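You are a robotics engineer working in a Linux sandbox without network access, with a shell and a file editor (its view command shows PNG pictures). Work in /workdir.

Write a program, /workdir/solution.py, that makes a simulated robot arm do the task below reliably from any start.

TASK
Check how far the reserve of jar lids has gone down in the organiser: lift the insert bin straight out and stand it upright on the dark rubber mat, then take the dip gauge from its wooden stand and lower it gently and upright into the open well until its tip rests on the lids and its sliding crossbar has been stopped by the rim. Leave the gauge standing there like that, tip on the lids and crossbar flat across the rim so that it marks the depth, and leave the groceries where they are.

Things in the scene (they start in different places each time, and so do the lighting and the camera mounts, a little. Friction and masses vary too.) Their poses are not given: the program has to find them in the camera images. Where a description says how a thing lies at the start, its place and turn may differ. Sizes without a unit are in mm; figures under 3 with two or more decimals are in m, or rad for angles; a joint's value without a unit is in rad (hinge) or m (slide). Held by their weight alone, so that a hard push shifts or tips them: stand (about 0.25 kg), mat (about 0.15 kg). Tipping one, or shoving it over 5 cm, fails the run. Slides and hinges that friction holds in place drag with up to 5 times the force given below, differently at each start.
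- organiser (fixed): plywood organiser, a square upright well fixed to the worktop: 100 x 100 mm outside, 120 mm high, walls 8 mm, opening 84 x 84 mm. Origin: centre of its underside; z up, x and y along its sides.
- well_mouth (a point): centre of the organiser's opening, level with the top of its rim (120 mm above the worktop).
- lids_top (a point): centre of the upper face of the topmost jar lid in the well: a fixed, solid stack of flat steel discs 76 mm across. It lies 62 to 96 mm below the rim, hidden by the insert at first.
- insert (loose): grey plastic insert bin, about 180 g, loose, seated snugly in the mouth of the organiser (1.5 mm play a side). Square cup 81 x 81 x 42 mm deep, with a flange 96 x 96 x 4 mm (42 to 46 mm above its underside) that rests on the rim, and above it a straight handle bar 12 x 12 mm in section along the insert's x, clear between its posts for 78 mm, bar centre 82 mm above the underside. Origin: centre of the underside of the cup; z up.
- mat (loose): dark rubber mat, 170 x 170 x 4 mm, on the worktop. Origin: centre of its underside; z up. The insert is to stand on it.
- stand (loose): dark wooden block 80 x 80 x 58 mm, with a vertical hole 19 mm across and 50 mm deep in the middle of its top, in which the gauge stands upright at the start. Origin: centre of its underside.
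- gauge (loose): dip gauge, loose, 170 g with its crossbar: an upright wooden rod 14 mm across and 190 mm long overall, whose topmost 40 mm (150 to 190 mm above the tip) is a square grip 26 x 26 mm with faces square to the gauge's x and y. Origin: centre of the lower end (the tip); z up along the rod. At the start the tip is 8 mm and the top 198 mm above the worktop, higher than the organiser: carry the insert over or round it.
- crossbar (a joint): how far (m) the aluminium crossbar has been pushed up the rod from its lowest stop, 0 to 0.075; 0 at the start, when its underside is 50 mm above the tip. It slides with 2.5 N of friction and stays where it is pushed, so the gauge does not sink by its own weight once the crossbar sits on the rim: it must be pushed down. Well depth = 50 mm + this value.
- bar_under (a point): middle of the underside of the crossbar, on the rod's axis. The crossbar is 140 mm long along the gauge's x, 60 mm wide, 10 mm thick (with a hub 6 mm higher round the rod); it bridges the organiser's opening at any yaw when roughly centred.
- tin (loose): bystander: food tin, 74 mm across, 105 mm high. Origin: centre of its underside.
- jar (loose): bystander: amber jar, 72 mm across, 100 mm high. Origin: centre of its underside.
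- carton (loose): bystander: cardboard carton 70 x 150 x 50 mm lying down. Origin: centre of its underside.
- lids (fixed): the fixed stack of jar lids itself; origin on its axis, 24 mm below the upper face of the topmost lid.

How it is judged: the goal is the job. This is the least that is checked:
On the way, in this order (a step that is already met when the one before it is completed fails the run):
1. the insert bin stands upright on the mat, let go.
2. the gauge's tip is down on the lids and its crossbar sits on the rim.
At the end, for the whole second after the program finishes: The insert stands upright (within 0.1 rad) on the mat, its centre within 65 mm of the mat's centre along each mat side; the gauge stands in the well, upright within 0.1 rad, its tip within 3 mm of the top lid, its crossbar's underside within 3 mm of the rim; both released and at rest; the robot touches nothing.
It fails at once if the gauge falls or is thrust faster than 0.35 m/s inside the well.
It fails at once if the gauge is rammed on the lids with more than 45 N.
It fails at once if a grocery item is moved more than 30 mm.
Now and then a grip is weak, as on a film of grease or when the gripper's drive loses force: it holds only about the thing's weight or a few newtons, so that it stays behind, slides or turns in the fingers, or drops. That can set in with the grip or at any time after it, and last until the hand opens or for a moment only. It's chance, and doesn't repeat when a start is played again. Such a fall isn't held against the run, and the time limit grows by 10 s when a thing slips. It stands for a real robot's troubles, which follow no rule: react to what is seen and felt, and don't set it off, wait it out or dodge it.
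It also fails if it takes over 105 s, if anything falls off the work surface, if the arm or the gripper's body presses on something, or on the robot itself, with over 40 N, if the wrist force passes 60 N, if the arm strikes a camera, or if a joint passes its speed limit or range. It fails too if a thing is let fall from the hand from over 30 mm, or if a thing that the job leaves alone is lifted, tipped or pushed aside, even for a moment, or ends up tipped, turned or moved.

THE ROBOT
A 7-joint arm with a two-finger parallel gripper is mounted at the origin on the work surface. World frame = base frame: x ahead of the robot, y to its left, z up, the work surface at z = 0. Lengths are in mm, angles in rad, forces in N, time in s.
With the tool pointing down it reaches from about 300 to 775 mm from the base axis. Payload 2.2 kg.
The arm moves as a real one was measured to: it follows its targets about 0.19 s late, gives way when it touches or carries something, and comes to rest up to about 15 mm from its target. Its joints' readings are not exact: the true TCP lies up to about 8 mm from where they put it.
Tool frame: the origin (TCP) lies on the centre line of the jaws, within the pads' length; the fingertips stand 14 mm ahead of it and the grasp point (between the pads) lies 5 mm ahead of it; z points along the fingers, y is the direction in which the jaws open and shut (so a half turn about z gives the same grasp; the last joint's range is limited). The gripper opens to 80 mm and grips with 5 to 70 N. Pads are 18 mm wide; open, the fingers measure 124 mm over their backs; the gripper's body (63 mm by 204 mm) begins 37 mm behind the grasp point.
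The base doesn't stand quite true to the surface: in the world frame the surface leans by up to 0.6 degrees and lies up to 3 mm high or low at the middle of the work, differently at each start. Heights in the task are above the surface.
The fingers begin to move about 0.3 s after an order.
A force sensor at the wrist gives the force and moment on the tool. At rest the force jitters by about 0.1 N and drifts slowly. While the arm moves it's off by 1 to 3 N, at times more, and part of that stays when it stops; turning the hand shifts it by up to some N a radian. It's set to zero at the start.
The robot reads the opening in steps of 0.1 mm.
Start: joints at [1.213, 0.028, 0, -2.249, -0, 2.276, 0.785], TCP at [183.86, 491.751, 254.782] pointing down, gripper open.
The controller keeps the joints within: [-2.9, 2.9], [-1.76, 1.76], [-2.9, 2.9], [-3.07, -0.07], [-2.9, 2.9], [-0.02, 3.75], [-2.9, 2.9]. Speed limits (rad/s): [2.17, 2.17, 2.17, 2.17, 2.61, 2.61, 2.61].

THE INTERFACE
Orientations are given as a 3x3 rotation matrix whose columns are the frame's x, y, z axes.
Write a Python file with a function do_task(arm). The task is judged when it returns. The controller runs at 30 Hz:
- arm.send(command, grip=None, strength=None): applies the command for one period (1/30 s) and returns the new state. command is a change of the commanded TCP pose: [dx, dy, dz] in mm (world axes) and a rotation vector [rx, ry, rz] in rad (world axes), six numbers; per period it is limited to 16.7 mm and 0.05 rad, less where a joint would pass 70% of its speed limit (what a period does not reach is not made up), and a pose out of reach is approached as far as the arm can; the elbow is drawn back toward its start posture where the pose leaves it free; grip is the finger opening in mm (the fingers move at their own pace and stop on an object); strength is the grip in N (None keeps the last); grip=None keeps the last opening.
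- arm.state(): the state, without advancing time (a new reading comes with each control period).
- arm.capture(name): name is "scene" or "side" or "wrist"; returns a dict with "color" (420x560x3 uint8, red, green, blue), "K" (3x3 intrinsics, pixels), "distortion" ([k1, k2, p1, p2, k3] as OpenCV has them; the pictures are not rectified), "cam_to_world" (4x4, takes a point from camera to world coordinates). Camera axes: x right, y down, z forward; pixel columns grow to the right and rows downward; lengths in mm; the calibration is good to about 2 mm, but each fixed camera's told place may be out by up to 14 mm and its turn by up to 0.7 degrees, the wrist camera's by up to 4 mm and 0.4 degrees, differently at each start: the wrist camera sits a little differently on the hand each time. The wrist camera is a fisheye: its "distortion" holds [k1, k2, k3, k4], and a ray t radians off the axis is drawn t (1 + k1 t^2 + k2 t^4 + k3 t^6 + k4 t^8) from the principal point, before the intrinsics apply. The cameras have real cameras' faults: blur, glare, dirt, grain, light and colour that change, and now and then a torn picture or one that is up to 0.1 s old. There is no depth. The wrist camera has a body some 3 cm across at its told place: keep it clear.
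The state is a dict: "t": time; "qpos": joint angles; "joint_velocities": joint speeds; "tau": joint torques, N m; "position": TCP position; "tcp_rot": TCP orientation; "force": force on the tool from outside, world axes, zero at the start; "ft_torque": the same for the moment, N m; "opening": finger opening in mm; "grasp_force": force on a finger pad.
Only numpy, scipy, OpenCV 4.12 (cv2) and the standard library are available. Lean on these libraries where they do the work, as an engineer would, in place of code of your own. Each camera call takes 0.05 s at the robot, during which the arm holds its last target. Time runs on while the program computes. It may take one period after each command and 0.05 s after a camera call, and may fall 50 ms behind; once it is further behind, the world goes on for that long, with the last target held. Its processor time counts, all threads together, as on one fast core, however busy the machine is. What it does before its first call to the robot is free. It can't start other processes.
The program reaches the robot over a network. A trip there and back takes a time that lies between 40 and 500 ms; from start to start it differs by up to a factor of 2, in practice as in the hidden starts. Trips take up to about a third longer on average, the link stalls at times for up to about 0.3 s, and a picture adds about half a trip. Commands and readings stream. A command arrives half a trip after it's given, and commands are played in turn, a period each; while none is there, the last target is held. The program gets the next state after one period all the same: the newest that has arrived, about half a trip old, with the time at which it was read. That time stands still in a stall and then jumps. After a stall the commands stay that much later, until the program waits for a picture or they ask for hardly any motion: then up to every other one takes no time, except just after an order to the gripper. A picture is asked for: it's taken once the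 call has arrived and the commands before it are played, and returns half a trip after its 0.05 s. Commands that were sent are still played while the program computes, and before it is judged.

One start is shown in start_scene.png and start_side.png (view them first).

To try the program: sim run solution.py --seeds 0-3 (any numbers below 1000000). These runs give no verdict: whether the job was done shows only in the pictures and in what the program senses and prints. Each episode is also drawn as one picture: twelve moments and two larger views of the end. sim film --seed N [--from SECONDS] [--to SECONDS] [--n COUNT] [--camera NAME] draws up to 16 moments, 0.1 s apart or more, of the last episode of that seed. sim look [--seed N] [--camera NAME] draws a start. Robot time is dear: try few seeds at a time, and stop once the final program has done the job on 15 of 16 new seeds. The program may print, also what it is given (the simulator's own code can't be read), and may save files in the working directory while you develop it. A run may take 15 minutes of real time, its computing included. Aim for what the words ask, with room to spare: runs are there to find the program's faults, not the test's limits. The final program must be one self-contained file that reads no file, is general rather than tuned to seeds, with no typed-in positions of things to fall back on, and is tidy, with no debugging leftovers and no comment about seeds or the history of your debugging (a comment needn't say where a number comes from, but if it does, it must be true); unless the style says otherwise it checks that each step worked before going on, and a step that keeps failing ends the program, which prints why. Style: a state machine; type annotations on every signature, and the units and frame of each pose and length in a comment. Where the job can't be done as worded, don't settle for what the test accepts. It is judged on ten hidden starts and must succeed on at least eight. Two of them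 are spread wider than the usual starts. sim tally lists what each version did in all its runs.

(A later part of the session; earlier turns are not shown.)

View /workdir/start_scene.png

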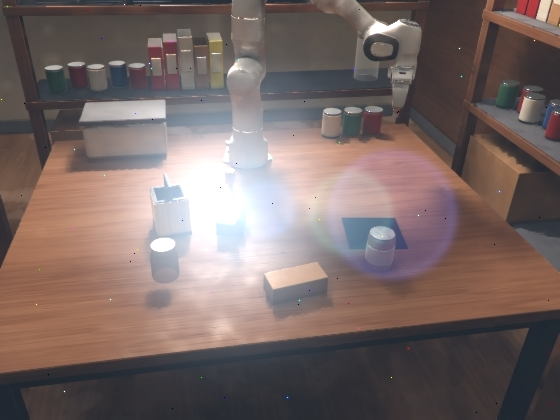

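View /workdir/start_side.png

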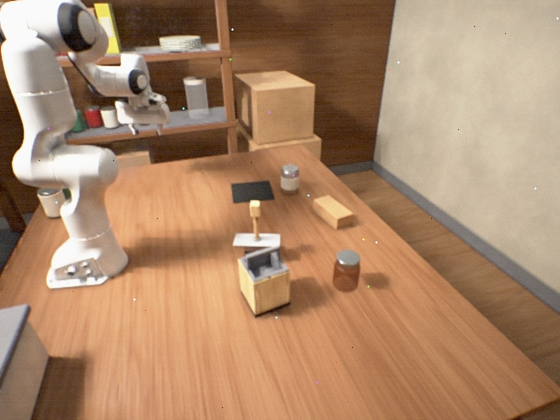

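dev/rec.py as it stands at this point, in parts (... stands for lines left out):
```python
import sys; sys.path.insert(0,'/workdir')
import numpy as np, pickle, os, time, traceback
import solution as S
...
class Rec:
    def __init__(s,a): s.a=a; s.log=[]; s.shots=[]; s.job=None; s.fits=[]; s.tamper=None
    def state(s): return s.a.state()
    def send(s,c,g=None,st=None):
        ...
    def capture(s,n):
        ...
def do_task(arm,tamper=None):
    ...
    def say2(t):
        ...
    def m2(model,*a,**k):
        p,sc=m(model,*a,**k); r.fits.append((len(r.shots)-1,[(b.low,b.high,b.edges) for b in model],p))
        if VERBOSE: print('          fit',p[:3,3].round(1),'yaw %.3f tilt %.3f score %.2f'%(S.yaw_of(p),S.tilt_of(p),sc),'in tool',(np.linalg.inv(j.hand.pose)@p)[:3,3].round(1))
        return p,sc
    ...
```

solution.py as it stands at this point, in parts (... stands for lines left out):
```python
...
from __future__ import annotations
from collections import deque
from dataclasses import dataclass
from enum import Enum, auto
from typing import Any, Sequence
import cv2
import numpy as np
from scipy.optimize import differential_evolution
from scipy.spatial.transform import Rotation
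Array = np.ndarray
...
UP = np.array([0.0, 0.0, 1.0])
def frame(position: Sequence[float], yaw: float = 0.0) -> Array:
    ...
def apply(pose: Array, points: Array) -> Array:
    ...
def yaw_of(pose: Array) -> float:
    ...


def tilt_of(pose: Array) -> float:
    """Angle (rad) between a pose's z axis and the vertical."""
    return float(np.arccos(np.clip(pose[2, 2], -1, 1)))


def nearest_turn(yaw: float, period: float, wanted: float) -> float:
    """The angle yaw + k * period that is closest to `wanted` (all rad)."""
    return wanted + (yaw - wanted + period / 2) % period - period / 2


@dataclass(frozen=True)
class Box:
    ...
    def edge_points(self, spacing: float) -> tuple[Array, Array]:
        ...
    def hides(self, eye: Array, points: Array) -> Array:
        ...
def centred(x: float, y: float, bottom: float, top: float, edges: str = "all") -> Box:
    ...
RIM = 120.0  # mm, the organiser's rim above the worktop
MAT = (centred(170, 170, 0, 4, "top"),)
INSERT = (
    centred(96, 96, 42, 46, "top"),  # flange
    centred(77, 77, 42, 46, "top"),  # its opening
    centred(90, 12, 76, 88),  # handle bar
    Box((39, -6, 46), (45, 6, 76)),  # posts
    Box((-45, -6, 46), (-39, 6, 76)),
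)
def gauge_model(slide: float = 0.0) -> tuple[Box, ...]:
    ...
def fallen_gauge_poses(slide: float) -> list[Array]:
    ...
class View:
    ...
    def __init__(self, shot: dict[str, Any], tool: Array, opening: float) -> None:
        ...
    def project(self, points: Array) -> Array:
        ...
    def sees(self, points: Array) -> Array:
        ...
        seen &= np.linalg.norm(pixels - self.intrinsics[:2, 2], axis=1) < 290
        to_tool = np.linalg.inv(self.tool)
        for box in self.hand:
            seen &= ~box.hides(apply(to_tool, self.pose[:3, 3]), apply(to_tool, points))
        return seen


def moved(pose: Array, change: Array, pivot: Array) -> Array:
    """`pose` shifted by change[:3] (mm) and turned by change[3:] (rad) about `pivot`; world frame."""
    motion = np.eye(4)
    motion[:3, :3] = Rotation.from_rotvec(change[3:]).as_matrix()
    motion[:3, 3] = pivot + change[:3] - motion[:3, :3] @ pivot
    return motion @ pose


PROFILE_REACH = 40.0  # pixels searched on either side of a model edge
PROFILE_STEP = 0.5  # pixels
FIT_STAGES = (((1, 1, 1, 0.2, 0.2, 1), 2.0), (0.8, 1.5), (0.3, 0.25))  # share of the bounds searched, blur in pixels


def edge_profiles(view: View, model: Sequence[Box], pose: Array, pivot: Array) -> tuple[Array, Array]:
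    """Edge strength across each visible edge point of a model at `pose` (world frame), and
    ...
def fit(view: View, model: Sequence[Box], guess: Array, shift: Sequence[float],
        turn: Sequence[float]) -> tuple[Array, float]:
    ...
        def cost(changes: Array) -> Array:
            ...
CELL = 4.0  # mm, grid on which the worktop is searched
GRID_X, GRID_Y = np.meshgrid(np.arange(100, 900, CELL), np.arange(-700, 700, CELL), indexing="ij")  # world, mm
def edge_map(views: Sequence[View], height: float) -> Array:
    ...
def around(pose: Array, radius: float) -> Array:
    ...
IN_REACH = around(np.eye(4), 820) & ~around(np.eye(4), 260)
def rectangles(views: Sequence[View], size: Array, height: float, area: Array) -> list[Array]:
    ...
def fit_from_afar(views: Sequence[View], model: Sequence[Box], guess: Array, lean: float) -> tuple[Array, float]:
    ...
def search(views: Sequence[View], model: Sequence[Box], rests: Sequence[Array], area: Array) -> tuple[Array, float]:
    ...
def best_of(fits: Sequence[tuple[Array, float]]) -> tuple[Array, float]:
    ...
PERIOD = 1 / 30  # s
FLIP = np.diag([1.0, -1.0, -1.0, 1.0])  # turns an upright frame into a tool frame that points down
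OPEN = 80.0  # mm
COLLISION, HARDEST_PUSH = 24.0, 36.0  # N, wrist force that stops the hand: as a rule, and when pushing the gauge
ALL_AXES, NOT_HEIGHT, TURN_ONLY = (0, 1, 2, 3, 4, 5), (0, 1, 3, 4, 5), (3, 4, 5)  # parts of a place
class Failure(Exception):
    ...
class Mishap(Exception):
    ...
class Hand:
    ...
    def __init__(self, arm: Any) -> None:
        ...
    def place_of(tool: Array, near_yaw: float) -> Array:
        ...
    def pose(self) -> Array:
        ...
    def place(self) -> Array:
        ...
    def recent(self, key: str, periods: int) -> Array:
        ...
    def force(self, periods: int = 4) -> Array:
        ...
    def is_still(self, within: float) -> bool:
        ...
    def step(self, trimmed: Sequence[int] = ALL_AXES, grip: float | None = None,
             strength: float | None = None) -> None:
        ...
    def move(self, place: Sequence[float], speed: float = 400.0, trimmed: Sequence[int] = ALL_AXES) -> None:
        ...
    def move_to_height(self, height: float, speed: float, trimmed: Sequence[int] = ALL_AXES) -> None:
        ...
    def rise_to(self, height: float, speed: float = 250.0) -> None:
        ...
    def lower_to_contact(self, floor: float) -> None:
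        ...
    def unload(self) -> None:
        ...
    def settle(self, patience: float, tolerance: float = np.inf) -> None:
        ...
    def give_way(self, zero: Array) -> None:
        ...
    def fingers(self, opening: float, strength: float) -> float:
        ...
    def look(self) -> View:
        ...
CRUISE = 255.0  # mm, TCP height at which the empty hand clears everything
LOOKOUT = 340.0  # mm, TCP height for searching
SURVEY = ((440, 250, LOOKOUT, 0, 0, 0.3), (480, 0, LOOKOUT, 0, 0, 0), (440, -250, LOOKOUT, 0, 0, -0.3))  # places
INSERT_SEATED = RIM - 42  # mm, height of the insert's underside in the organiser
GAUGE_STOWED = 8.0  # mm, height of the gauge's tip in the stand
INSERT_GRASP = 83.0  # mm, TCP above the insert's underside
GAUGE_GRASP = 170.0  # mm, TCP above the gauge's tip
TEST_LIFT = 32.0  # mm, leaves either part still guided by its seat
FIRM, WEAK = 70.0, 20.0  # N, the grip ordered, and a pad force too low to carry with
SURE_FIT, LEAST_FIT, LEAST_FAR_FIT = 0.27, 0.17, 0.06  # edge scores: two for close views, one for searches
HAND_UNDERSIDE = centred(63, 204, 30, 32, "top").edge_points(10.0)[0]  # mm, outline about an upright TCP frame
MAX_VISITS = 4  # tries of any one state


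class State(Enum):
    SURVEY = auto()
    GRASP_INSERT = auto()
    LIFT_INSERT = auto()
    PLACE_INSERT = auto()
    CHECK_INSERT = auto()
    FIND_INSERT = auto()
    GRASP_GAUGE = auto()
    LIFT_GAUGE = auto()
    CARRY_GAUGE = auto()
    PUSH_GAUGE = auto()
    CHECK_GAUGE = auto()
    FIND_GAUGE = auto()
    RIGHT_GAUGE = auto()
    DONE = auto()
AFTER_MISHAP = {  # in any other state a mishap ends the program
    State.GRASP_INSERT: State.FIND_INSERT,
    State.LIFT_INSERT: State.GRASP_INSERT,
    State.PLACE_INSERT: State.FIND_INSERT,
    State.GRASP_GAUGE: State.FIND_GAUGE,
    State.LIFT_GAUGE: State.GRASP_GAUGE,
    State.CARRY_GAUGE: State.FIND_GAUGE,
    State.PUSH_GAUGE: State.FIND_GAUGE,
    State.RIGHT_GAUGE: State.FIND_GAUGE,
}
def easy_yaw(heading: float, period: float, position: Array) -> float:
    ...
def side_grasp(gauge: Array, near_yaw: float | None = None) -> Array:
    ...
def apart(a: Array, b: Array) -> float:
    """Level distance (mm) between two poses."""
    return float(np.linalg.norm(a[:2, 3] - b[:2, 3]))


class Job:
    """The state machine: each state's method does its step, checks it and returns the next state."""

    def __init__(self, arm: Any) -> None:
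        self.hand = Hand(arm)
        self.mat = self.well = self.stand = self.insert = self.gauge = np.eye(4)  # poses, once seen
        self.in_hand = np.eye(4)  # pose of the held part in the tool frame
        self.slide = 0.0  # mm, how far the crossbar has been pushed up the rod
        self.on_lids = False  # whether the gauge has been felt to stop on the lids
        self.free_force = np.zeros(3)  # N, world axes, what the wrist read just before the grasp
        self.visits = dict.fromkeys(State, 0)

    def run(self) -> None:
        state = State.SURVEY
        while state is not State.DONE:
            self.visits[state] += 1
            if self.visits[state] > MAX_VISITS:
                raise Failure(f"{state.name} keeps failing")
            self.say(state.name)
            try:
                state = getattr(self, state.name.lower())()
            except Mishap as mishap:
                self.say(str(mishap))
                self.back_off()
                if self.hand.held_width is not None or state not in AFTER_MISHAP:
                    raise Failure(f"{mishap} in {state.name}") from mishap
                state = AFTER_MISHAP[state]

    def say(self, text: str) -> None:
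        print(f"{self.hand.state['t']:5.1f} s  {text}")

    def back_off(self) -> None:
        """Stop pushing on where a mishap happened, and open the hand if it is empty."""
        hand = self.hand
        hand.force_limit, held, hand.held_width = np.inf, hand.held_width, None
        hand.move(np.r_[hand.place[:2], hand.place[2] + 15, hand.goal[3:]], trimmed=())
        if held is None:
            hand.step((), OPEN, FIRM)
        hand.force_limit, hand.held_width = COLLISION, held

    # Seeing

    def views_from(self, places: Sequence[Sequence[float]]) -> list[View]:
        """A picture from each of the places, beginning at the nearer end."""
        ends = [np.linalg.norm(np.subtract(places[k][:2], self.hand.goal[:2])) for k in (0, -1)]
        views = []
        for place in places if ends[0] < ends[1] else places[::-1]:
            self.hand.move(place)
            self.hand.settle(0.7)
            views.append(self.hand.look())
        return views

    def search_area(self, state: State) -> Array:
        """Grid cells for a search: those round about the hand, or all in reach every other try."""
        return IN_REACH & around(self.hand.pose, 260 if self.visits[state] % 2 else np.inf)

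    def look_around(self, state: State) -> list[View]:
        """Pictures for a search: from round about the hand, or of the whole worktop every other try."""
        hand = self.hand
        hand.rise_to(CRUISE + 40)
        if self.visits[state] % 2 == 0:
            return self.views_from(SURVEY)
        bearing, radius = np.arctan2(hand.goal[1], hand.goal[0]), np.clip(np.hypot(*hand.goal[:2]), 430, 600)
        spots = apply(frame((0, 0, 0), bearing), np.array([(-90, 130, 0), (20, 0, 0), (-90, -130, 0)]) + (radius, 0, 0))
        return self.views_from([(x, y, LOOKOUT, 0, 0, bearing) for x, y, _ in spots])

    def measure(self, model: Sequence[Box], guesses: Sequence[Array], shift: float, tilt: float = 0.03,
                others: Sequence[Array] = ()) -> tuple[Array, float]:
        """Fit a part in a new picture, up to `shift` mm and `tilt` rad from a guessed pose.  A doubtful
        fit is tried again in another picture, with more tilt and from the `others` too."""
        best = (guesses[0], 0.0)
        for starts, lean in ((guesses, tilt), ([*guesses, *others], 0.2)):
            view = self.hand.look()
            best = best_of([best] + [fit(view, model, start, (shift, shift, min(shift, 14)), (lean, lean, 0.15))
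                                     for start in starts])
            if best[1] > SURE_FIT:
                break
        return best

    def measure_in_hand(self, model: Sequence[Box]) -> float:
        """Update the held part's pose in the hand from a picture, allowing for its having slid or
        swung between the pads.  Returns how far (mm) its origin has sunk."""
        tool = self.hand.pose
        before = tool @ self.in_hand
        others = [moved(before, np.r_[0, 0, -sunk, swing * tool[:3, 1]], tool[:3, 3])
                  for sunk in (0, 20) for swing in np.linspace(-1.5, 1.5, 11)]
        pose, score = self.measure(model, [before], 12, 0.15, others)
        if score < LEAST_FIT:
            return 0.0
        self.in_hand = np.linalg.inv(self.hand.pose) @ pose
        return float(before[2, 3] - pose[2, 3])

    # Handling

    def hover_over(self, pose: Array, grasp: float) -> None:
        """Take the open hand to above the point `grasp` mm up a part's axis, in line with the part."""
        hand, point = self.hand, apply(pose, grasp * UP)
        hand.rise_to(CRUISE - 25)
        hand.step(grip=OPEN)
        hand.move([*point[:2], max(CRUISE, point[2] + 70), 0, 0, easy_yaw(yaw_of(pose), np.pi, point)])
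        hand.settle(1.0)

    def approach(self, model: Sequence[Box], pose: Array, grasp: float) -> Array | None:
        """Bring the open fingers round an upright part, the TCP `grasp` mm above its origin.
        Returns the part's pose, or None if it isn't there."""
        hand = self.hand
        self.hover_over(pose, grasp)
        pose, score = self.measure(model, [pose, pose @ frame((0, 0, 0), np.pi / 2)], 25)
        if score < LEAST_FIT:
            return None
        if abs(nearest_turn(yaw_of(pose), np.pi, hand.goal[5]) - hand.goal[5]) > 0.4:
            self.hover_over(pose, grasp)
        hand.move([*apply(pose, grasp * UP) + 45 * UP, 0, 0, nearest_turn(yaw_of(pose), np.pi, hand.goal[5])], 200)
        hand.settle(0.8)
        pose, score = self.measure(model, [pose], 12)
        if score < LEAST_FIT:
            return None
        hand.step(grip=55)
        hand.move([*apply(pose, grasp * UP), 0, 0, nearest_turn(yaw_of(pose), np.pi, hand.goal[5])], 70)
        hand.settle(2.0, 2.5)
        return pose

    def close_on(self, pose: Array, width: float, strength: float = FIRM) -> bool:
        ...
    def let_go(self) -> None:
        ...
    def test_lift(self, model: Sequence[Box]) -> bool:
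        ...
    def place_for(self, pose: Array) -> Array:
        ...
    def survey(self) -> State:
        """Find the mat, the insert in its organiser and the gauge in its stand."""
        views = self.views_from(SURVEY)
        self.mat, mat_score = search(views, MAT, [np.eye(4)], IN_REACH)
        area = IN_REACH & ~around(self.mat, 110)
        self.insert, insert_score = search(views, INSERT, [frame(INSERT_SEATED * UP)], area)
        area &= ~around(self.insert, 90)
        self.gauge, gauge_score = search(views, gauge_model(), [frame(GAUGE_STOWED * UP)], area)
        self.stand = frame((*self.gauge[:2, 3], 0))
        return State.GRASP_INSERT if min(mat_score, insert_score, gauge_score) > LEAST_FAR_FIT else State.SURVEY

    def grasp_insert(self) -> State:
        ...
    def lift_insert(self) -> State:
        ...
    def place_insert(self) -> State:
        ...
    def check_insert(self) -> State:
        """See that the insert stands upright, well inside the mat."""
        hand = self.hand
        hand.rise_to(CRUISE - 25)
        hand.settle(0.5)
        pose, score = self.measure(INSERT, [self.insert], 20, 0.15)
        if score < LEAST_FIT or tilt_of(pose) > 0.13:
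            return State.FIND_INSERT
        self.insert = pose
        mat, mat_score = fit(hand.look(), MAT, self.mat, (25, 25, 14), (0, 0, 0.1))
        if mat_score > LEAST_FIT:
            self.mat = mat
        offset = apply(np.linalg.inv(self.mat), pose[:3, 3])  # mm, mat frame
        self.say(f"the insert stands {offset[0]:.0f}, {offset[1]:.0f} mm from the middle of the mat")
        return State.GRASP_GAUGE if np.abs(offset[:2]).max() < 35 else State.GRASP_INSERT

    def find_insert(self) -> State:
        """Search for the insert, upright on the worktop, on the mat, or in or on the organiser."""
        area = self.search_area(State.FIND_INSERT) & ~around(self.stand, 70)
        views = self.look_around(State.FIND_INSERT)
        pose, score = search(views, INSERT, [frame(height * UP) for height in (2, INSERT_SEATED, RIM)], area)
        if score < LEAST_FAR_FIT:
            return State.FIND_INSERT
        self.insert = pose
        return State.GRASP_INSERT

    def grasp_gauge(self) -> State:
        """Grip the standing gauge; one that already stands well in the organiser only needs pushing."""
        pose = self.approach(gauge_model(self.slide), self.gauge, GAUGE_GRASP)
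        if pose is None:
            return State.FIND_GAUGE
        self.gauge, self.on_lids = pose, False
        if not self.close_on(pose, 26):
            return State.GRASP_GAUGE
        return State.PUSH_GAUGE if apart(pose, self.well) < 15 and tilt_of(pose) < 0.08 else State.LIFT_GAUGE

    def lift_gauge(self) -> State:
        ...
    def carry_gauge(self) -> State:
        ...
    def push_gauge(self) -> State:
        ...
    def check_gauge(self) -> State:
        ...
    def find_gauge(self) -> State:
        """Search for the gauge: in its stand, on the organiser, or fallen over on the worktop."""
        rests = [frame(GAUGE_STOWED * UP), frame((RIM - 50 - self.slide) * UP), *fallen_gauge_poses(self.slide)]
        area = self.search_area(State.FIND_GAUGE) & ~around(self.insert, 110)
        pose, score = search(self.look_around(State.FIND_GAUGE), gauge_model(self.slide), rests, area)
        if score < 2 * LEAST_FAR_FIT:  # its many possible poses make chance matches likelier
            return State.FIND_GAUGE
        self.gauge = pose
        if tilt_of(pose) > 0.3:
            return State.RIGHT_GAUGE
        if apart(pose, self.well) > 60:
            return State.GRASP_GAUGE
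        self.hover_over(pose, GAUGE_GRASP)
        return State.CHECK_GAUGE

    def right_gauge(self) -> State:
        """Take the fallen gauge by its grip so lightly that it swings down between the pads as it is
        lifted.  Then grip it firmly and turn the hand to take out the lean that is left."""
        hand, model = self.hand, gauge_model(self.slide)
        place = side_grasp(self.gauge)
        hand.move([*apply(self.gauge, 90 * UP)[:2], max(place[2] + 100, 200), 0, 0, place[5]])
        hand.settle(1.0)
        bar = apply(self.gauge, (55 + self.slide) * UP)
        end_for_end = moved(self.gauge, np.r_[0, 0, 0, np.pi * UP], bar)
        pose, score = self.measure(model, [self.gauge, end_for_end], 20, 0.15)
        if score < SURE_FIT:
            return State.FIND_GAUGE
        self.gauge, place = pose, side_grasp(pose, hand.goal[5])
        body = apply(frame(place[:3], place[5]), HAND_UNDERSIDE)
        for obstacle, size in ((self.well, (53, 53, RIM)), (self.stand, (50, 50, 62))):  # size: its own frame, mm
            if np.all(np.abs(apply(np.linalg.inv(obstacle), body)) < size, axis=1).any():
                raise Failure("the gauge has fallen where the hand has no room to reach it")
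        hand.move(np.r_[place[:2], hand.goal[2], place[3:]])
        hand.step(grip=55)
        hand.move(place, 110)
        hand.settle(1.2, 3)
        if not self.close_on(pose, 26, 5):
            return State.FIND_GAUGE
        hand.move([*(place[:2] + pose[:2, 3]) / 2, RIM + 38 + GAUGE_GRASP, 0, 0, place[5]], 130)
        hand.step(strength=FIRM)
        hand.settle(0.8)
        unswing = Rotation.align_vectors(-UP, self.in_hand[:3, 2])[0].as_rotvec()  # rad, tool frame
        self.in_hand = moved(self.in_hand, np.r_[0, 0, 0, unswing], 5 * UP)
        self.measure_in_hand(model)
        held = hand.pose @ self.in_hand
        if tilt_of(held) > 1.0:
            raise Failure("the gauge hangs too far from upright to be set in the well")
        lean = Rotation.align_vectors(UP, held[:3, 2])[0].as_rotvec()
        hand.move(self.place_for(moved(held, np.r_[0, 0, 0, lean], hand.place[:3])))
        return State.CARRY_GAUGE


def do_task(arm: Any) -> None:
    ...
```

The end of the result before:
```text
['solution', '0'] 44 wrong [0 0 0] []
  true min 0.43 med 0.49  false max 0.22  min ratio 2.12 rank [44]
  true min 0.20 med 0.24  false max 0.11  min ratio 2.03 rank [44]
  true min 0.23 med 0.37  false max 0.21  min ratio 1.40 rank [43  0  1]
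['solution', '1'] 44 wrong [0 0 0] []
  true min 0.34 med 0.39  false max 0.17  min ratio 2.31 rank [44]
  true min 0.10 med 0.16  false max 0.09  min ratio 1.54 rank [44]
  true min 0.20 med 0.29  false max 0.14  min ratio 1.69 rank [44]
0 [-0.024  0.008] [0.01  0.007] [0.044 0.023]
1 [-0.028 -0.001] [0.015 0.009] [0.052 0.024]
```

```bash
cd /workdir; python3 - <<'EOF'
s=open('solution.py').read()
def rep(a,b,n=1):
    global s
    assert s.count(a)==n,(a,s.count(a)); s=s.replace(a,b)
def between(a,b,new):
    global s
    i=s.index(a); j=s.index(b,i); s=s[:i]+new+s[j:]
between("SURE_FIT, LEAST_FIT, LEAST_FAR_FIT =","HAND_UNDERSIDE",'''SURE_FIT = 0.27  # edge score that needs no second picture
LEAST_INSERT_FIT, LEAST_GAUGE_FIT = 0.13, 0.19  # edge scores below which the part is taken not to be there
LEAST_SURVEY_FIT = 0.08  # the same for the survey, whose finds are all looked at again from close by
TILT_ERROR = 0.08  # rad, a fitted tilt below this may be the fit's own error
''')
between("    def measure(self","    # Handling",'''    def measure(self, model: Sequence[Box], guesses: Sequence[Array], shift: float, tilt: float = 0.03,
                others: Sequence[Array] = ()) -> Array | None:
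        """A part's pose from a new picture, up to `shift` mm and `tilt` rad from a guessed one, or None.
        A doubtful fit is tried again in another picture, with more tilt and from the `others` too."""
        pose, score = guesses[0], 0.0
        for starts, lean in ((guesses, tilt), ([*guesses, *others], 0.2)):
            view = self.hand.look()
            fits = [fit(view, model, start, (shift, shift, min(shift, 14)), (lean, lean, 0.15)) for start in starts]
            pose, score = best_of([(pose, score), *fits])
            if score > SURE_FIT:
                break
        return pose if score > (LEAST_INSERT_FIT if model is INSERT else LEAST_GAUGE_FIT) else None

    def measure_in_hand(self, model: Sequence[Box]) -> float:
        """Update the held part's pose in the hand from a picture, allowing for its having slid or
        swung between the pads.  Returns how far (mm) it has sunk; 0 if it can't be made out."""
        tool = self.hand.pose
        before = tool @ self.in_hand
        others = [moved(before, np.r_[0, 0, -20, 0, 0, 0], tool[:3, 3])]
        if model is not INSERT:
            others += [moved(before, np.r_[0, 0, 0, swing * tool[:3, 1]], tool[:3, 3])
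                       for swing in np.linspace(-1.2, 1.2, 8)]
        pose = self.measure(model, [before], 12, 0.15, others)
        if pose is None:
            return 0.0
        gripped = apply(np.linalg.inv(before), tool[:3, 3])  # mm, in the part's frame
        slip = apply(pose, gripped) - tool[:3, 3]
        if np.linalg.norm(pose[:3, 2] - before[:3, 2]) < TILT_ERROR:
            pose = frame(slip) @ before
        self.in_hand = np.linalg.inv(self.hand.pose) @ pose
        return float(-slip[2])

''')
rep('''        pose, score = self.measure(model, [pose, pose @ frame((0, 0, 0), np.pi / 2)], 25)
        if score < LEAST_FIT:''','''        pose = self.measure(model, [pose, pose @ frame((0, 0, 0), np.pi / 2)], 25)
        if pose is None:''')
rep('''        pose, score = self.measure(model, [pose], 12)
        if score < LEAST_FIT:
            return None
''','''        pose = self.measure(model, [pose], 12)
        if pose is None:
            return None
        if tilt_of(pose) < TILT_ERROR:
            pose = levelled(pose, apply(pose, grasp * UP))
''')
rep('''        pose, score = self.measure(INSERT, [self.insert], 20, 0.15)
        if score < LEAST_FIT or tilt_of(pose) > 0.13:''','''        pose = self.measure(INSERT, [self.insert], 20, 0.15)
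        if pose is None or tilt_of(pose) > 0.15:''')
rep("        if mat_score > LEAST_FIT:","        if mat_score > SURE_FIT:")
rep("gauge_score) > LEAST_FAR_FIT","gauge_score) > LEAST_SURVEY_FIT")
rep("        if score < LEAST_FAR_FIT:\n            return State.FIND_INSERT","        if score < LEAST_INSERT_FIT:\n            return State.FIND_INSERT")
rep("        if score < 2 * LEAST_FAR_FIT:  # its many possible poses make chance matches likelier","        if score < LEAST_GAUGE_FIT:")
rep("        if score < LEAST_FIT:\n            return State.FIND_GAUGE","        if score < LEAST_GAUGE_FIT:\n            return State.FIND_GAUGE")
rep('''        pose, score = self.measure(model, [self.gauge, end_for_end], 20, 0.15)
        if score < SURE_FIT:''','''        pose = self.measure(model, [self.gauge, end_for_end], 20, 0.15)
        if pose is None:''')
rep("tilt_of(pose) < 0.08 else","tilt_of(pose) < TILT_ERROR else")
rep('''        lean = Rotation.align_vectors(UP, held[:3, 2])[0].as_rotvec()
        hand.move(self.place_for(moved(held, np.r_[0, 0, 0, lean], hand.place[:3])))
''','''        hand.move(self.place_for(levelled(held, hand.place[:3])))
''')
rep('''        unswing = Rotation.align_vectors(-UP, self.in_hand[:3, 2])[0].as_rotvec()  # rad, tool frame
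        self.in_hand = moved(self.in_hand, np.r_[0, 0, 0, unswing], 5 * UP)
''','''        self.in_hand = np.linalg.inv(hand.pose) @ levelled(hand.pose @ self.in_hand, hand.place[:3])
''')
i=s.index("def moved("); j=s.index("PROFILE_REACH =")
mv=s[i:j]; s=s[:i]+s[j:]
rep("def nearest_turn(",mv+'''def levelled(pose: Array, pivot: Array) -> Array:
    """`pose` stood upright by the least turn about `pivot` (mm); world frame."""
    return moved(pose, np.r_[0, 0, 0, Rotation.align_vectors(UP, pose[:3, 2])[0].as_rotvec()], pivot)


def nearest_turn(''')
open('solution.py','w').write(s)
r=open('dev/rec.py').read()
r=r.replace("p,sc=m(model,*a,**k); r.fits","p=m(model,*a,**k); sc=0\n        if p is None: print('          no fit'); return p\n        r.fits").replace("return p,sc","return p")
open('dev/rec.py','w').write(r)
EOF
cat solution.py; cd dev;  python3 - <<'EOF'
import pickle,cv2,numpy as np
v=[s['color'] for s in pickle.load(open('data/r22789_14220.pkl','rb'))[0][:3]]
cv2.imwrite('b.png',np.hstack(v)[...,::-1])
EOF
```

View /workdir/dev/b.png

```text
"""Move the insert bin to the mat, then set the dip gauge in the organiser's well.

Units are mm, rad, N and s.  A pose is a 4x4 matrix and is in the world frame (the robot's
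base frame, z up) unless its comment names another frame.  A part's own frame is upright,
with its origin in the middle of its underside (for the gauge, at its tip).
"""
from __future__ import annotations

from collections import deque
from dataclasses import dataclass
from enum import Enum, auto
from typing import Any, Sequence

import cv2
import numpy as np
from scipy.optimize import differential_evolution
from scipy.spatial.transform import Rotation

Array = np.ndarray

# ------------------------------------------------------------------ geometry

UP = np.array([0.0, 0.0, 1.0])


def frame(position: Sequence[float], yaw: float = 0.0) -> Array:
    """Upright 4x4 pose at `position` (mm), turned `yaw` (rad) about z."""
    pose = np.eye(4)
    pose[:3, :3] = Rotation.from_euler("z", yaw).as_matrix()
    pose[:3, 3] = position
    return pose


def apply(pose: Array, points: Array) -> Array:
    """Points (mm) given in the frame of `pose`, in that pose's parent frame."""
    return points @ pose[:3, :3].T + pose[:3, 3]


def yaw_of(pose: Array) -> float:
    """Heading (rad) of a pose's x axis."""
    return float(np.arctan2(pose[1, 0], pose[0, 0]))


def tilt_of(pose: Array) -> float:
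    """Angle (rad) between a pose's z axis and the vertical."""
    return float(np.arccos(np.clip(pose[2, 2], -1, 1)))


def moved(pose: Array, change: Array, pivot: Array) -> Array:
    """`pose` shifted by change[:3] (mm) and turned by change[3:] (rad) about `pivot`; world frame."""
    motion = np.eye(4)
    motion[:3, :3] = Rotation.from_rotvec(change[3:]).as_matrix()
    motion[:3, 3] = pivot + change[:3] - motion[:3, :3] @ pivot
    return motion @ pose


def levelled(pose: Array, pivot: Array) -> Array:
    """`pose` stood upright by the least turn about `pivot` (mm); world frame."""
    return moved(pose, np.r_[0, 0, 0, Rotation.align_vectors(UP, pose[:3, 2])[0].as_rotvec()], pivot)


def nearest_turn(yaw: float, period: float, wanted: float) -> float:
    """The angle yaw + k * period that is closest to `wanted` (all rad)."""
    return wanted + (yaw - wanted + period / 2) % period - period / 2


@dataclass(frozen=True)
class Box:
    """A block of a part; corners in mm, in the part's own frame."""

    low: tuple[float, float, float]
    high: tuple[float, float, float]
    edges: str = "all"  # edges to look for in pictures: "all", "top" or "none"

    def edge_points(self, spacing: float) -> tuple[Array, Array]:
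        """Points about `spacing` mm apart along the edges, and the edges' directions."""
        points, directions = [np.empty((0, 3))], [np.empty((0, 3))]
        ends = np.array([self.low, self.high], float)
        for axis in range(3):
            a, b = (k for k in range(3) if k != axis)
            for i, j in np.ndindex(2, 2):
                if self.edges == "all" or (self.edges == "top" and b == 2 and j == 1):
                    count = int((ends[1, axis] - ends[0, axis]) / spacing)
                    run = np.empty((count, 3))
                    run[:, axis] = np.linspace(*ends[:, axis], count + 2)[1:-1]
                    run[:, a], run[:, b] = ends[i, a], ends[j, b]
                    points.append(run)
                    directions.append(np.tile(np.eye(3)[axis], (count, 1)))
        return np.vstack(points), np.vstack(directions)

    def hides(self, eye: Array, points: Array) -> Array:
        """Which points the box hides from `eye` (both mm, in the box's frame)."""
        rays = points - eye + 1e-9
        a = (np.add(self.low, 0.4) - eye) / rays
        b = (np.subtract(self.high, 0.4) - eye) / rays
        enter, leave = np.minimum(a, b).max(1), np.maximum(a, b).min(1)
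        return (enter < leave) & (enter < 1) & (leave > 0)


def centred(x: float, y: float, bottom: float, top: float, edges: str = "all") -> Box:
    """A block x by y mm, centred on the part's z axis, between two heights (mm)."""
    return Box((-x / 2, -y / 2, bottom), (x / 2, y / 2, top), edges)


RIM = 120.0  # mm, the organiser's rim above the worktop
MAT = (centred(170, 170, 0, 4, "top"),)
INSERT = (
    centred(96, 96, 42, 46, "top"),  # flange
    centred(77, 77, 42, 46, "top"),  # its opening
    centred(90, 12, 76, 88),  # handle bar
    Box((39, -6, 46), (45, 6, 76)),  # posts
    Box((-45, -6, 46), (-39, 6, 76)),
)


def gauge_model(slide: float = 0.0) -> tuple[Box, ...]:
    """The gauge with its crossbar pushed up by `slide` mm."""
    return (
        centred(140, 60, 50 + slide, 60 + slide),  # crossbar
        centred(26, 26, 150, 190),  # grip
        centred(14, 14, 0, 150, "none"),  # rod
    )


def fallen_gauge_poses(slide: float) -> list[Array]:
    """How the gauge can lie on the worktop near the origin: on its tip and leaning on something,
    or on an edge of its crossbar (`slide` mm up the rod) and on either its tip or its grip."""
    poses = [moved(frame(4 * UP), np.array([0, 0, 0, 0.55, 0, 0]), 4 * UP)]
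    for side, half_width in ((np.array([1.0, 0, 0]), 70), (np.array([0, 1.0, 0]), 30)):
        for radius, end, bar in ((7, 0, 50 + slide), (13, 190, 60 + slide)):
            outward = (end - bar) * side + (half_width - radius) * UP
            outward *= np.sign(end - bar) / np.linalg.norm(outward)
            pose = np.eye(4)
            pose[:3, :3] = Rotation.align_vectors(-UP, outward)[0].as_matrix()
            pose[2, 3] = outward @ (radius * side + end * UP)
            poses.append(pose)
    return poses


# -------------------------------------------------------------------- vision


class View:
    """One wrist-camera picture with the poses (world frame, mm) it was taken from."""

    def __init__(self, shot: dict[str, Any], tool: Array, opening: float) -> None:
        self.intrinsics = np.array(shot["K"], float)
        self.distortion = np.array(shot["distortion"], float)
        self.pose = np.array(shot["cam_to_world"], float)
        self.tool = tool
        gap = opening / 2
        self.hand = (  # tool frame, mm
            Box((-34, -104, -110), (34, 104, -30)),
            Box((-12, gap, -32), (12, gap + 24, 16)),
            Box((-12, -gap - 24, -32), (12, -gap, 16)),
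        )
        rgb = cv2.medianBlur(np.asarray(shot["color"]), 3).astype(np.float32) + 8
        red, green, blue = cv2.split(cv2.GaussianBlur(rgb, (0, 0), 0.6))
        self.warmth = (red - blue) / (red + blue)  # high on wood, low on grey things
        self.features = cv2.merge([np.log(red + green + blue), 4 * self.warmth])

    def project(self, points: Array) -> Array:
        """Pixels of world points (mm)."""
        local = apply(np.linalg.inv(self.pose), points)
        flat = local[..., :2] / np.maximum(local[..., 2:], 1e-3)
        pixels = cv2.fisheye.distortPoints(flat.reshape(-1, 1, 2), self.intrinsics, self.distortion)
        return pixels.reshape(flat.shape)

    def sees(self, points: Array) -> Array:
        """Which world points (mm, Nx3) lie in the picture and clear of the hand."""
        pixels = self.project(points)
        seen = np.all((pixels > 4) & (pixels < np.array(self.warmth.shape[::-1]) - 5), axis=1)
        seen &= np.linalg.norm(pixels - self.intrinsics[:2, 2], axis=1) < 290
        to_tool = np.linalg.inv(self.tool)
        for box in self.hand:
            seen &= ~box.hides(apply(to_tool, self.pose[:3, 3]), apply(to_tool, points))
        return seen


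PROFILE_REACH = 40.0  # pixels searched on either side of a model edge
PROFILE_STEP = 0.5  # pixels
FIT_STAGES = (((1, 1, 1, 0.2, 0.2, 1), 2.0), (0.8, 1.5), (0.3, 0.25))  # share of the bounds searched, blur in pixels


def edge_profiles(view: View, model: Sequence[Box], pose: Array, pivot: Array) -> tuple[Array, Array]:
    """Edge strength across each visible edge point of a model at `pose` (world frame), and
    how far (pixels) each point moves across its edge for a unit of each part of a pose change."""
    points, directions = map(np.vstack, zip(*(box.edge_points(4.0) for box in model)))
    eye = apply(np.linalg.inv(pose), view.pose[:3, 3])
    keep = view.sees(apply(pose, points)) & ~np.any([box.hides(eye, points) for box in model], axis=0)
    offsets = np.arange(-PROFILE_REACH, PROFILE_REACH + PROFILE_STEP, PROFILE_STEP)
    if not keep.any():
        return np.empty((0, len(offsets))), np.empty((0, 6))
    points, directions = apply(pose, points[keep]), directions[keep] @ pose[:3, :3].T
    pixels = view.project(points)
    along = view.project(points + directions) - pixels
    along /= np.linalg.norm(along, axis=1, keepdims=True) + 1e-9
    across = along[:, ::-1] * [1, -1]
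    nudges = [moved(np.eye(4), change, pivot) for change in 1e-3 * np.eye(6)]
    jacobian = np.stack([((view.project(apply(n, points)) - pixels) * across).sum(1) for n in nudges], 1) / 1e-3
    lines = pixels[:, None] + offsets[:, None] * across[:, None]
    samples = np.mean([cv2.remap(view.features, (lines + k * along[:, None]).astype(np.float32), None,
                                 cv2.INTER_LINEAR, borderMode=cv2.BORDER_REPLICATE) for k in (-1.5, 0, 1.5)], axis=0)
    slope = np.linalg.norm(np.gradient(samples, PROFILE_STEP, axis=1), axis=2)
    strength = (slope / (slope + 0.015 + 1.5 * slope.mean(1, keepdims=True))).astype(np.float32)
    return strength - cv2.blur(strength, (25, 1)), jacobian


def fit(view: View, model: Sequence[Box], guess: Array, shift: Sequence[float],
        turn: Sequence[float]) -> tuple[Array, float]:
    """The pose (world frame) near `guess` that lays the model's edges on the picture's edges, and
    their mean strength there. `shift` (mm) and `turn` (rad) bound the search along world x, y, z."""
    pose, score = guess, 0.0
    bounds = np.r_[shift, turn] + 1e-6
    centre = np.mean([np.add(box.low, box.high) / 2 for box in model], axis=0)
    for share, blur in FIT_STAGES:
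        pivot = apply(pose, centre)
        strength, jacobian = edge_profiles(view, model, pose, pivot)
        if len(strength) < 15:
            return guess, 0.0
        strength = cv2.GaussianBlur(strength, (31, 1), blur / PROFILE_STEP)
        rows = np.arange(len(strength), dtype=np.float32)[:, None]

        def cost(changes: Array) -> Array:
            columns = ((jacobian @ changes + PROFILE_REACH) / PROFILE_STEP).astype(np.float32)
            return -cv2.remap(strength, columns, rows + np.zeros_like(columns), cv2.INTER_LINEAR).mean(0)

        best = differential_evolution(cost, list(zip(-bounds * share, bounds * share)), x0=np.zeros(6), popsize=20,
                                      strategy="randtobest1bin", maxiter=30, tol=0.002, recombination=0.9,
                                      polish=False, vectorized=True, updating="deferred", rng=0)
        pose, score = moved(pose, best.x, pivot), -float(best.fun)
    return pose, score


CELL = 4.0  # mm, grid on which the worktop is searched
GRID_X, GRID_Y = np.meshgrid(np.arange(100, 900, CELL), np.arange(-700, 700, CELL), indexing="ij")  # world, mm


def edge_map(views: Sequence[View], height: float) -> Array:
    """Edges on the level plane at `height` (mm), averaged over the views, so that only those which
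    really lie at that height add up.  Each cell holds strength * exp(2i * direction of the gradient)."""
    points = np.stack([GRID_X.ravel(), GRID_Y.ravel(), np.full(GRID_X.size, height)], 1)
    total, count = np.zeros(GRID_X.shape, complex), np.zeros(GRID_X.shape)
    for view in views:
        seen = view.sees(points).reshape(GRID_X.shape)
        pixels = view.project(points).reshape(*GRID_X.shape, 2).astype(np.float32)
        plane = cv2.remap(view.features, pixels, None, cv2.INTER_LINEAR, borderMode=cv2.BORDER_REPLICATE)
        slope = cv2.Scharr(plane, -1, 0, 1, scale=1 / 32) + 1j * cv2.Scharr(plane, -1, 1, 0, scale=1 / 32)
        power = (np.abs(slope) ** 2).sum(2)
        usual = cv2.blur(np.sqrt(power), (25, 25))
        total += seen * (slope ** 2).sum(2) / (power + (0.02 + 1.5 * usual) ** 2)
        count += seen
    return total / np.maximum(count, 1.5)


def around(pose: Array, radius: float) -> Array:
    """Which cells of the grid lie within `radius` mm of a pose."""
    return np.hypot(GRID_X - pose[0, 3], GRID_Y - pose[1, 3]) < radius


IN_REACH = around(np.eye(4), 820) & ~around(np.eye(4), 260)


def rectangles(views: Sequence[View], size: Array, height: float, area: Array) -> list[Array]:
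    """The three likeliest poses, on the worktop within `area`, of a level rectangle that measures
    `size` and lies at `height` (mm)."""
    edges = edge_map(views, height)
    half = int((np.hypot(*size) / 2 + 15) / CELL)
    a, b = np.mgrid[-half:half + 1, -half:half + 1] * CELL
    yaws = np.arange(0, np.pi / 2 if np.ptp(size) < 1 else np.pi, np.pi / 30)
    scores = []
    for yaw in yaws:
        c, s = np.cos(yaw), np.sin(yaw)
        past_end, past_side = abs(c * a + s * b) - size[0] / 2, abs(c * b - s * a) - size[1] / 2
        ends, sides = np.exp(-(past_end / 6) ** 2) * (past_side < 0), np.exp(-(past_side / 6) ** 2) * (past_end < 0)
        outline = ends / ends.sum() - sides / sides.sum()  # wood grain counts for one pair and against the other
        scores.append(cv2.filter2D((edges * np.exp(-2j * yaw)).real.astype(np.float32), -1, outline))
    best, best_yaw = np.where(area, np.max(scores, 0), -1), np.argmax(scores, 0)
    found = []
    for _ in range(3):
        peak = np.unravel_index(best.argmax(), best.shape)
        found.append(frame((GRID_X[peak], GRID_Y[peak], 0), yaws[best_yaw[peak]]))
        best[around(found[-1], 60)] = -1
    return found


def fit_from_afar(views: Sequence[View], model: Sequence[Box], guess: Array, lean: float) -> tuple[Array, float]:
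    """Fit in the two nearest views, tilting by up to `lean` rad.  Returns the better pose and the
    mean score, which is up to halved where the model's grey first box looks like wood or cardboard."""
    face = model[0].edge_points(4.0)[0]
    face = 0.8 * face + 0.2 * face.mean(0)
    fits = []
    for view in sorted(views, key=lambda view: np.linalg.norm(view.pose[:3, 3] - guess[:3, 3]))[:2]:
        pose, score = fit(view, model, guess, (15, 15, 6), (lean, lean, 0.15))
        warmth = cv2.remap(view.warmth, view.project(apply(pose, face))[None].astype(np.float32), None,
                           cv2.INTER_LINEAR, borderMode=cv2.BORDER_REPLICATE)
        fits.append((pose, score * np.interp(np.median(warmth) / np.median(view.warmth), (0.5, 1.0), (1.0, 0.5))))
    return best_of(fits)[0], float(np.mean([score for _, score in fits]))


def search(views: Sequence[View], model: Sequence[Box], rests: Sequence[Array], area: Array) -> tuple[Array, float]:
    """Pose and edge score of a part that lies as in one of the poses `rests`, but anywhere in
    `area` and at any heading.  The model's first box is the grey one."""
    fits = []
    for rest in rests:
        grey = apply(rest, model[0].edge_points(4.0)[0])
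< truncated lines 307-623 >
...the held part's pose in the hand from a picture, allowing for its having slid or
        swung between the pads.  Returns how far (mm) it has sunk; 0 if it can't be made out."""
        tool = self.hand.pose
        before = tool @ self.in_hand
        others = [moved(before, np.r_[0, 0, -20, 0, 0, 0], tool[:3, 3])]
        if model is not INSERT:
            others += [moved(before, np.r_[0, 0, 0, swing * tool[:3, 1]], tool[:3, 3])
                       for swing in np.linspace(-1.2, 1.2, 8)]
        pose = self.measure(model, [before], 12, 0.15, others)
        if pose is None:
            return 0.0
        gripped = apply(np.linalg.inv(before), tool[:3, 3])  # mm, in the part's frame
        slip = apply(pose, gripped) - tool[:3, 3]
        if np.linalg.norm(pose[:3, 2] - before[:3, 2]) < TILT_ERROR:
            pose = frame(slip) @ before
        self.in_hand = np.linalg.inv(self.hand.pose) @ pose
        return float(-slip[2])

    # Handling

    def hover_over(self, pose: Array, grasp: float) -> None:
        """Take the open hand to above the point `grasp` mm up a part's axis, in line with the part."""
        hand, point = self.hand, apply(pose, grasp * UP)
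        hand.rise_to(CRUISE - 25)
        hand.step(grip=OPEN)
        hand.move([*point[:2], max(CRUISE, point[2] + 70), 0, 0, easy_yaw(yaw_of(pose), np.pi, point)])
        hand.settle(1.0)

    def approach(self, model: Sequence[Box], pose: Array, grasp: float) -> Array | None:
        """Bring the open fingers round an upright part, the TCP `grasp` mm above its origin.
        Returns the part's pose, or None if it isn't there."""
        hand = self.hand
        self.hover_over(pose, grasp)
        pose = self.measure(model, [pose, pose @ frame((0, 0, 0), np.pi / 2)], 25)
        if pose is None:
            return None
        if abs(nearest_turn(yaw_of(pose), np.pi, hand.goal[5]) - hand.goal[5]) > 0.4:
            self.hover_over(pose, grasp)
        hand.move([*apply(pose, grasp * UP) + 45 * UP, 0, 0, nearest_turn(yaw_of(pose), np.pi, hand.goal[5])], 200)
        hand.settle(0.8)
        pose = self.measure(model, [pose], 12)
        if pose is None:
            return None
        if tilt_of(pose) < TILT_ERROR:
            pose = levelled(pose, apply(pose, grasp * UP))
        hand.step(grip=55)
        hand.move([*apply(pose, grasp * UP), 0, 0, nearest_turn(yaw_of(pose), np.pi, hand.goal[5])], 70)
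        hand.settle(2.0, 2.5)
        return pose

    def close_on(self, pose: Array, width: float, strength: float = FIRM) -> bool:
        """Grip the part at `pose`, `width` mm thick, and ease off any sideways load on it."""
        hand = self.hand
        self.free_force = hand.force(8)
        self.in_hand = np.linalg.inv(hand.pose) @ pose
        opening = hand.fingers(0, strength)
        if abs(opening - width) > 4:
            self.say(f"the fingers stopped at {opening:.1f} mm, not at {width:.0f} mm")
            hand.fingers(55, FIRM)
            return False
        hand.held_width = opening
        for _ in range(45):
            if np.abs(hand.force() - self.free_force)[:2].max() < 3:
                break
            hand.give_way(self.free_force)
            hand.step(())
        return True

    def let_go(self) -> None:
        self.hand.fingers(self.hand.state["opening"] + 30, FIRM)

    def test_lift(self, model: Sequence[Box]) -> bool:
        """Lift the held part a little, letting its seat guide it, and see that it has come along
        in a firm grip.  If not, or if it sticks, put it back and let go."""
        hand = self.hand
        seat, speed, trouble = hand.goal[2], 0.0, ""  # mm, mm/s
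        while not trouble and hand.place[2] < seat + TEST_LIFT - 8:
            speed = min(speed + 5, 50)
            hand.goal[2] = min(hand.goal[2] + speed * PERIOD, seat + TEST_LIFT)
            hand.give_way(self.free_force)
            hand.step(TURN_ONLY if hand.goal[2] < seat + TEST_LIFT else (2, *TURN_ONLY))
            if np.linalg.norm(hand.force() - self.free_force) > 14:
                trouble = "the part sticks in its seat"
            elif hand.recent("grasp_force", 4).max() < WEAK:
                trouble = "the grip is weak"
        if not trouble:
            hand.settle(0.3)
            if self.measure_in_hand(model) > 7 or hand.state["grasp_force"] < WEAK:
                trouble = "the part is sliding in the fingers"
        if trouble:
            self.say(trouble)
            hand.lower_to_contact(seat + 1)
            self.let_go()
        return not trouble

    def place_for(self, pose: Array) -> Array:
        """The hand's place that puts the held part at `pose`."""
        return Hand.place_of(pose @ np.linalg.inv(self.in_hand), self.hand.goal[5])

    # The states

    def survey(self) -> State:
        """Find the mat, the insert in its organiser and the gauge in its stand."""
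        views = self.views_from(SURVEY)
        self.mat, mat_score = search(views, MAT, [np.eye(4)], IN_REACH)
        area = IN_REACH & ~around(self.mat, 110)
        self.insert, insert_score = search(views, INSERT, [frame(INSERT_SEATED * UP)], area)
        area &= ~around(self.insert, 90)
        self.gauge, gauge_score = search(views, gauge_model(), [frame(GAUGE_STOWED * UP)], area)
        self.stand = frame((*self.gauge[:2, 3], 0))
        return State.GRASP_INSERT if min(mat_score, insert_score, gauge_score) > LEAST_SURVEY_FIT else State.SURVEY

    def grasp_insert(self) -> State:
        """Grip the insert's handle.  The insert as first seen also shows where the well is."""
        pose = self.approach(INSERT, self.insert, INSERT_GRASP)
        if pose is None:
            return State.FIND_INSERT
        self.insert = pose
        if self.visits[State.LIFT_INSERT] == 0:
            self.well = frame(apply(pose, 42 * UP) - RIM * UP, yaw_of(pose))
        return State.LIFT_INSERT if self.close_on(pose, 12) else State.GRASP_INSERT

    def lift_insert(self) -> State:
        """Draw the insert straight out, high enough to pass the gauge if that is in the way."""
        if not self.test_lift(INSERT):
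            return State.GRASP_INSERT
        way = np.linspace(self.hand.goal[:2], self.mat[:2, 3])
        over_gauge = np.linalg.norm(way - self.stand[:2, 3], axis=1).min() < 135
        self.hand.rise_to((GAUGE_STOWED + 190 if over_gauge else RIM) + 40 + INSERT_GRASP, 150)
        return State.PLACE_INSERT

    def place_insert(self) -> State:
        """Carry the insert to the middle of the mat, lower it until the mat is felt, and let go."""
        hand, middle = self.hand, self.mat[:3, 3]
        hand.move([*middle[:2], hand.goal[2], 0, 0, easy_yaw(yaw_of(self.mat), np.pi / 2, middle)], 330)
        hand.settle(0.3)
        down = self.well[2, 3] + 4 + self.in_hand[2, 3]  # mm, TCP height with the insert on the mat
        hand.move_to_height(down + 25, 220)
        hand.settle(0.5)
        hand.lower_to_contact(down - 22)
        self.insert = hand.pose @ self.in_hand
        self.let_go()
        return State.CHECK_INSERT

    def check_insert(self) -> State:
        """See that the insert stands upright, well inside the mat."""
        hand = self.hand
        hand.rise_to(CRUISE - 25)
        hand.settle(0.5)
        pose = self.measure(INSERT, [self.insert], 20, 0.15)
        if pose is None or tilt_of(pose) > 0.15:
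            return State.FIND_INSERT
        self.insert = pose
        mat, mat_score = fit(hand.look(), MAT, self.mat, (25, 25, 14), (0, 0, 0.1))
        if mat_score > SURE_FIT:
            self.mat = mat
        offset = apply(np.linalg.inv(self.mat), pose[:3, 3])  # mm, mat frame
        self.say(f"the insert stands {offset[0]:.0f}, {offset[1]:.0f} mm from the middle of the mat")
        return State.GRASP_GAUGE if np.abs(offset[:2]).max() < 35 else State.GRASP_INSERT

    def find_insert(self) -> State:
        """Search for the insert, upright on the worktop, on the mat, or in or on the organiser."""
        area = self.search_area(State.FIND_INSERT) & ~around(self.stand, 70)
        views = self.look_around(State.FIND_INSERT)
        pose, score = search(views, INSERT, [frame(height * UP) for height in (2, INSERT_SEATED, RIM)], area)
        if score < LEAST_INSERT_FIT:
            return State.FIND_INSERT
        self.insert = pose
        return State.GRASP_INSERT

    def grasp_gauge(self) -> State:
        """Grip the standing gauge; one that already stands well in the organiser only needs pushing."""
        pose = self.approach(gauge_model(self.slide), self.gauge, GAUGE_GRASP)
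        if pose is None:
            return State.FIND_GAUGE
        self.gauge, self.on_lids = pose, False
        if not self.close_on(pose, 26):
            return State.GRASP_GAUGE
        return State.PUSH_GAUGE if apart(pose, self.well) < 15 and tilt_of(pose) < TILT_ERROR else State.LIFT_GAUGE

    def lift_gauge(self) -> State:
        """Draw the gauge straight out, until its tip is well above the organiser."""
        if not self.test_lift(gauge_model(self.slide)):
            return State.GRASP_GAUGE
        self.hand.rise_to(RIM + 38 + GAUGE_GRASP, 150)
        return State.CARRY_GAUGE

    def carry_gauge(self) -> State:
        """Lower the gauge upright into the middle of the well, its crossbar square to the rim,
        until the crossbar is just above the rim."""
        hand, middle = self.hand, self.well[:3, 3]
        hand.move([*middle[:2], *hand.goal[2:5], easy_yaw(yaw_of(self.well), np.pi / 2, middle)], 330)
        hand.settle(0.7)
        self.measure_in_hand(gauge_model(self.slide))
        held = hand.pose @ self.in_hand
        heading = nearest_turn(yaw_of(self.well), np.pi / 2, yaw_of(held))
        if apart(held, self.well) > 18:
            hand.move(self.place_for(frame(middle + (RIM + 25) * UP, heading)), 150)
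            hand.settle(0.7)
        hand.move(self.place_for(frame(middle + (RIM - 50 - self.slide + 14) * UP, heading)), 110)
        hand.settle(0.7, 4)
        return State.PUSH_GAUGE

    def push_gauge(self) -> State:
        """Push the rod down through the crossbar until it stands still under clearly more force
        than the crossbar's friction can give, then let go."""
        hand = self.hand
        zero, push = hand.force(8), 0.0  # N
        hand.force_limit = HARDEST_PUSH
        while push < 19 or not hand.is_still(1.5):
            if hand.goal[2] < self.well[2, 3] + GAUGE_GRASP - 70:
                raise Failure("the gauge did not stop on the lids")
            hand.goal[2] -= np.interp(push, (13, 19, 25), (22, 8, 0)) * PERIOD
            hand.step(NOT_HEIGHT)
            push = hand.force()[2] - zero[2]
        self.gauge, self.on_lids = hand.pose @ self.in_hand, True
        hand.unload()
        self.let_go()
        hand.force_limit = COLLISION
        hand.rise_to(hand.goal[2] + 70, 150)
        return State.CHECK_GAUGE

    def check_gauge(self) -> State:
        """Read the gauge in the well and see that it stands upright with its crossbar on the rim."""
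        self.hand.settle(0.6)
        rim = self.well[2, 3] + RIM  # mm, world height
        slides = np.arange(0, 52, 3.0)
        for _ in range(2):
            view = self.hand.look()
            fits = [fit(view, gauge_model(slide), frame((*self.gauge[:2, 3], rim - 50 - slide), yaw_of(self.gauge)),
                        (20, 20, 12), (0.15, 0.15, 0.15)) for slide in slides]
            best = int(np.argmax([score for _, score in fits]))
            pose, score = fits[best]
            if score > SURE_FIT:
                break
        if score < LEAST_GAUGE_FIT:
            return State.FIND_GAUGE
        self.gauge, self.slide = pose, float(slides[best])
        gap = apply(pose, (50 + self.slide) * UP)[2] - rim
        self.say(f"the gauge reads {50 + self.slide:.0f} mm, {apart(pose, self.well):.0f} mm off centre, "
                 f"tilt {tilt_of(pose):.2f} rad, crossbar {gap:.0f} mm above the rim")
        standing = tilt_of(pose) < 0.09 and abs(gap) < 10 and apart(pose, self.well) < 25
        return State.DONE if standing and self.on_lids and self.slide > 4 else State.GRASP_GAUGE

    def find_gauge(self) -> State:
        """Search for the gauge: in its stand, on the organiser, or fallen over on the worktop."""
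        rests = [frame(GAUGE_STOWED * UP), frame((RIM - 50 - self.slide) * UP), *fallen_gauge_poses(self.slide)]
        area = self.search_area(State.FIND_GAUGE) & ~around(self.insert, 110)
        pose, score = search(self.look_around(State.FIND_GAUGE), gauge_model(self.slide), rests, area)
        if score < LEAST_GAUGE_FIT:
            return State.FIND_GAUGE
        self.gauge = pose
        if tilt_of(pose) > 0.3:
            return State.RIGHT_GAUGE
        if apart(pose, self.well) > 60:
            return State.GRASP_GAUGE
        self.hover_over(pose, GAUGE_GRASP)
        return State.CHECK_GAUGE

    def right_gauge(self) -> State:
        """Take the fallen gauge by its grip so lightly that it swings down between the pads as it is
        lifted.  Then grip it firmly and turn the hand to take out the lean that is left."""
        hand, model = self.hand, gauge_model(self.slide)
        place = side_grasp(self.gauge)
        hand.move([*apply(self.gauge, 90 * UP)[:2], max(place[2] + 100, 200), 0, 0, place[5]])
        hand.settle(1.0)
        bar = apply(self.gauge, (55 + self.slide) * UP)
        end_for_end = moved(self.gauge, np.r_[0, 0, 0, np.pi * UP], bar)
        pose = self.measure(model, [self.gauge, end_for_end], 20, 0.15)
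        if pose is None:
            return State.FIND_GAUGE
        self.gauge, place = pose, side_grasp(pose, hand.goal[5])
        body = apply(frame(place[:3], place[5]), HAND_UNDERSIDE)
        for obstacle, size in ((self.well, (53, 53, RIM)), (self.stand, (50, 50, 62))):  # size: its own frame, mm
            if np.all(np.abs(apply(np.linalg.inv(obstacle), body)) < size, axis=1).any():
                raise Failure("the gauge has fallen where the hand has no room to reach it")
        hand.move(np.r_[place[:2], hand.goal[2], place[3:]])
        hand.step(grip=55)
        hand.move(place, 110)
        hand.settle(1.2, 3)
        if not self.close_on(pose, 26, 5):
            return State.FIND_GAUGE
        hand.move([*(place[:2] + pose[:2, 3]) / 2, RIM + 38 + GAUGE_GRASP, 0, 0, place[5]], 130)
        hand.step(strength=FIRM)
        hand.settle(0.8)
        self.in_hand = np.linalg.inv(hand.pose) @ levelled(hand.pose @ self.in_hand, hand.place[:3])
        self.measure_in_hand(model)
        held = hand.pose @ self.in_hand
        if tilt_of(held) > 1.0:
            raise Failure("the gauge hangs too far from upright to be set in the well")
        hand.move(self.place_for(levelled(held, hand.place[:3])))
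        return State.CARRY_GAUGE


def do_task(arm: Any) -> None:
    cv2.setNumThreads(1)
    try:
        Job(arm).run()
    except (Failure, Mishap) as failure:
        print(f"Stopped: {failure}")
```

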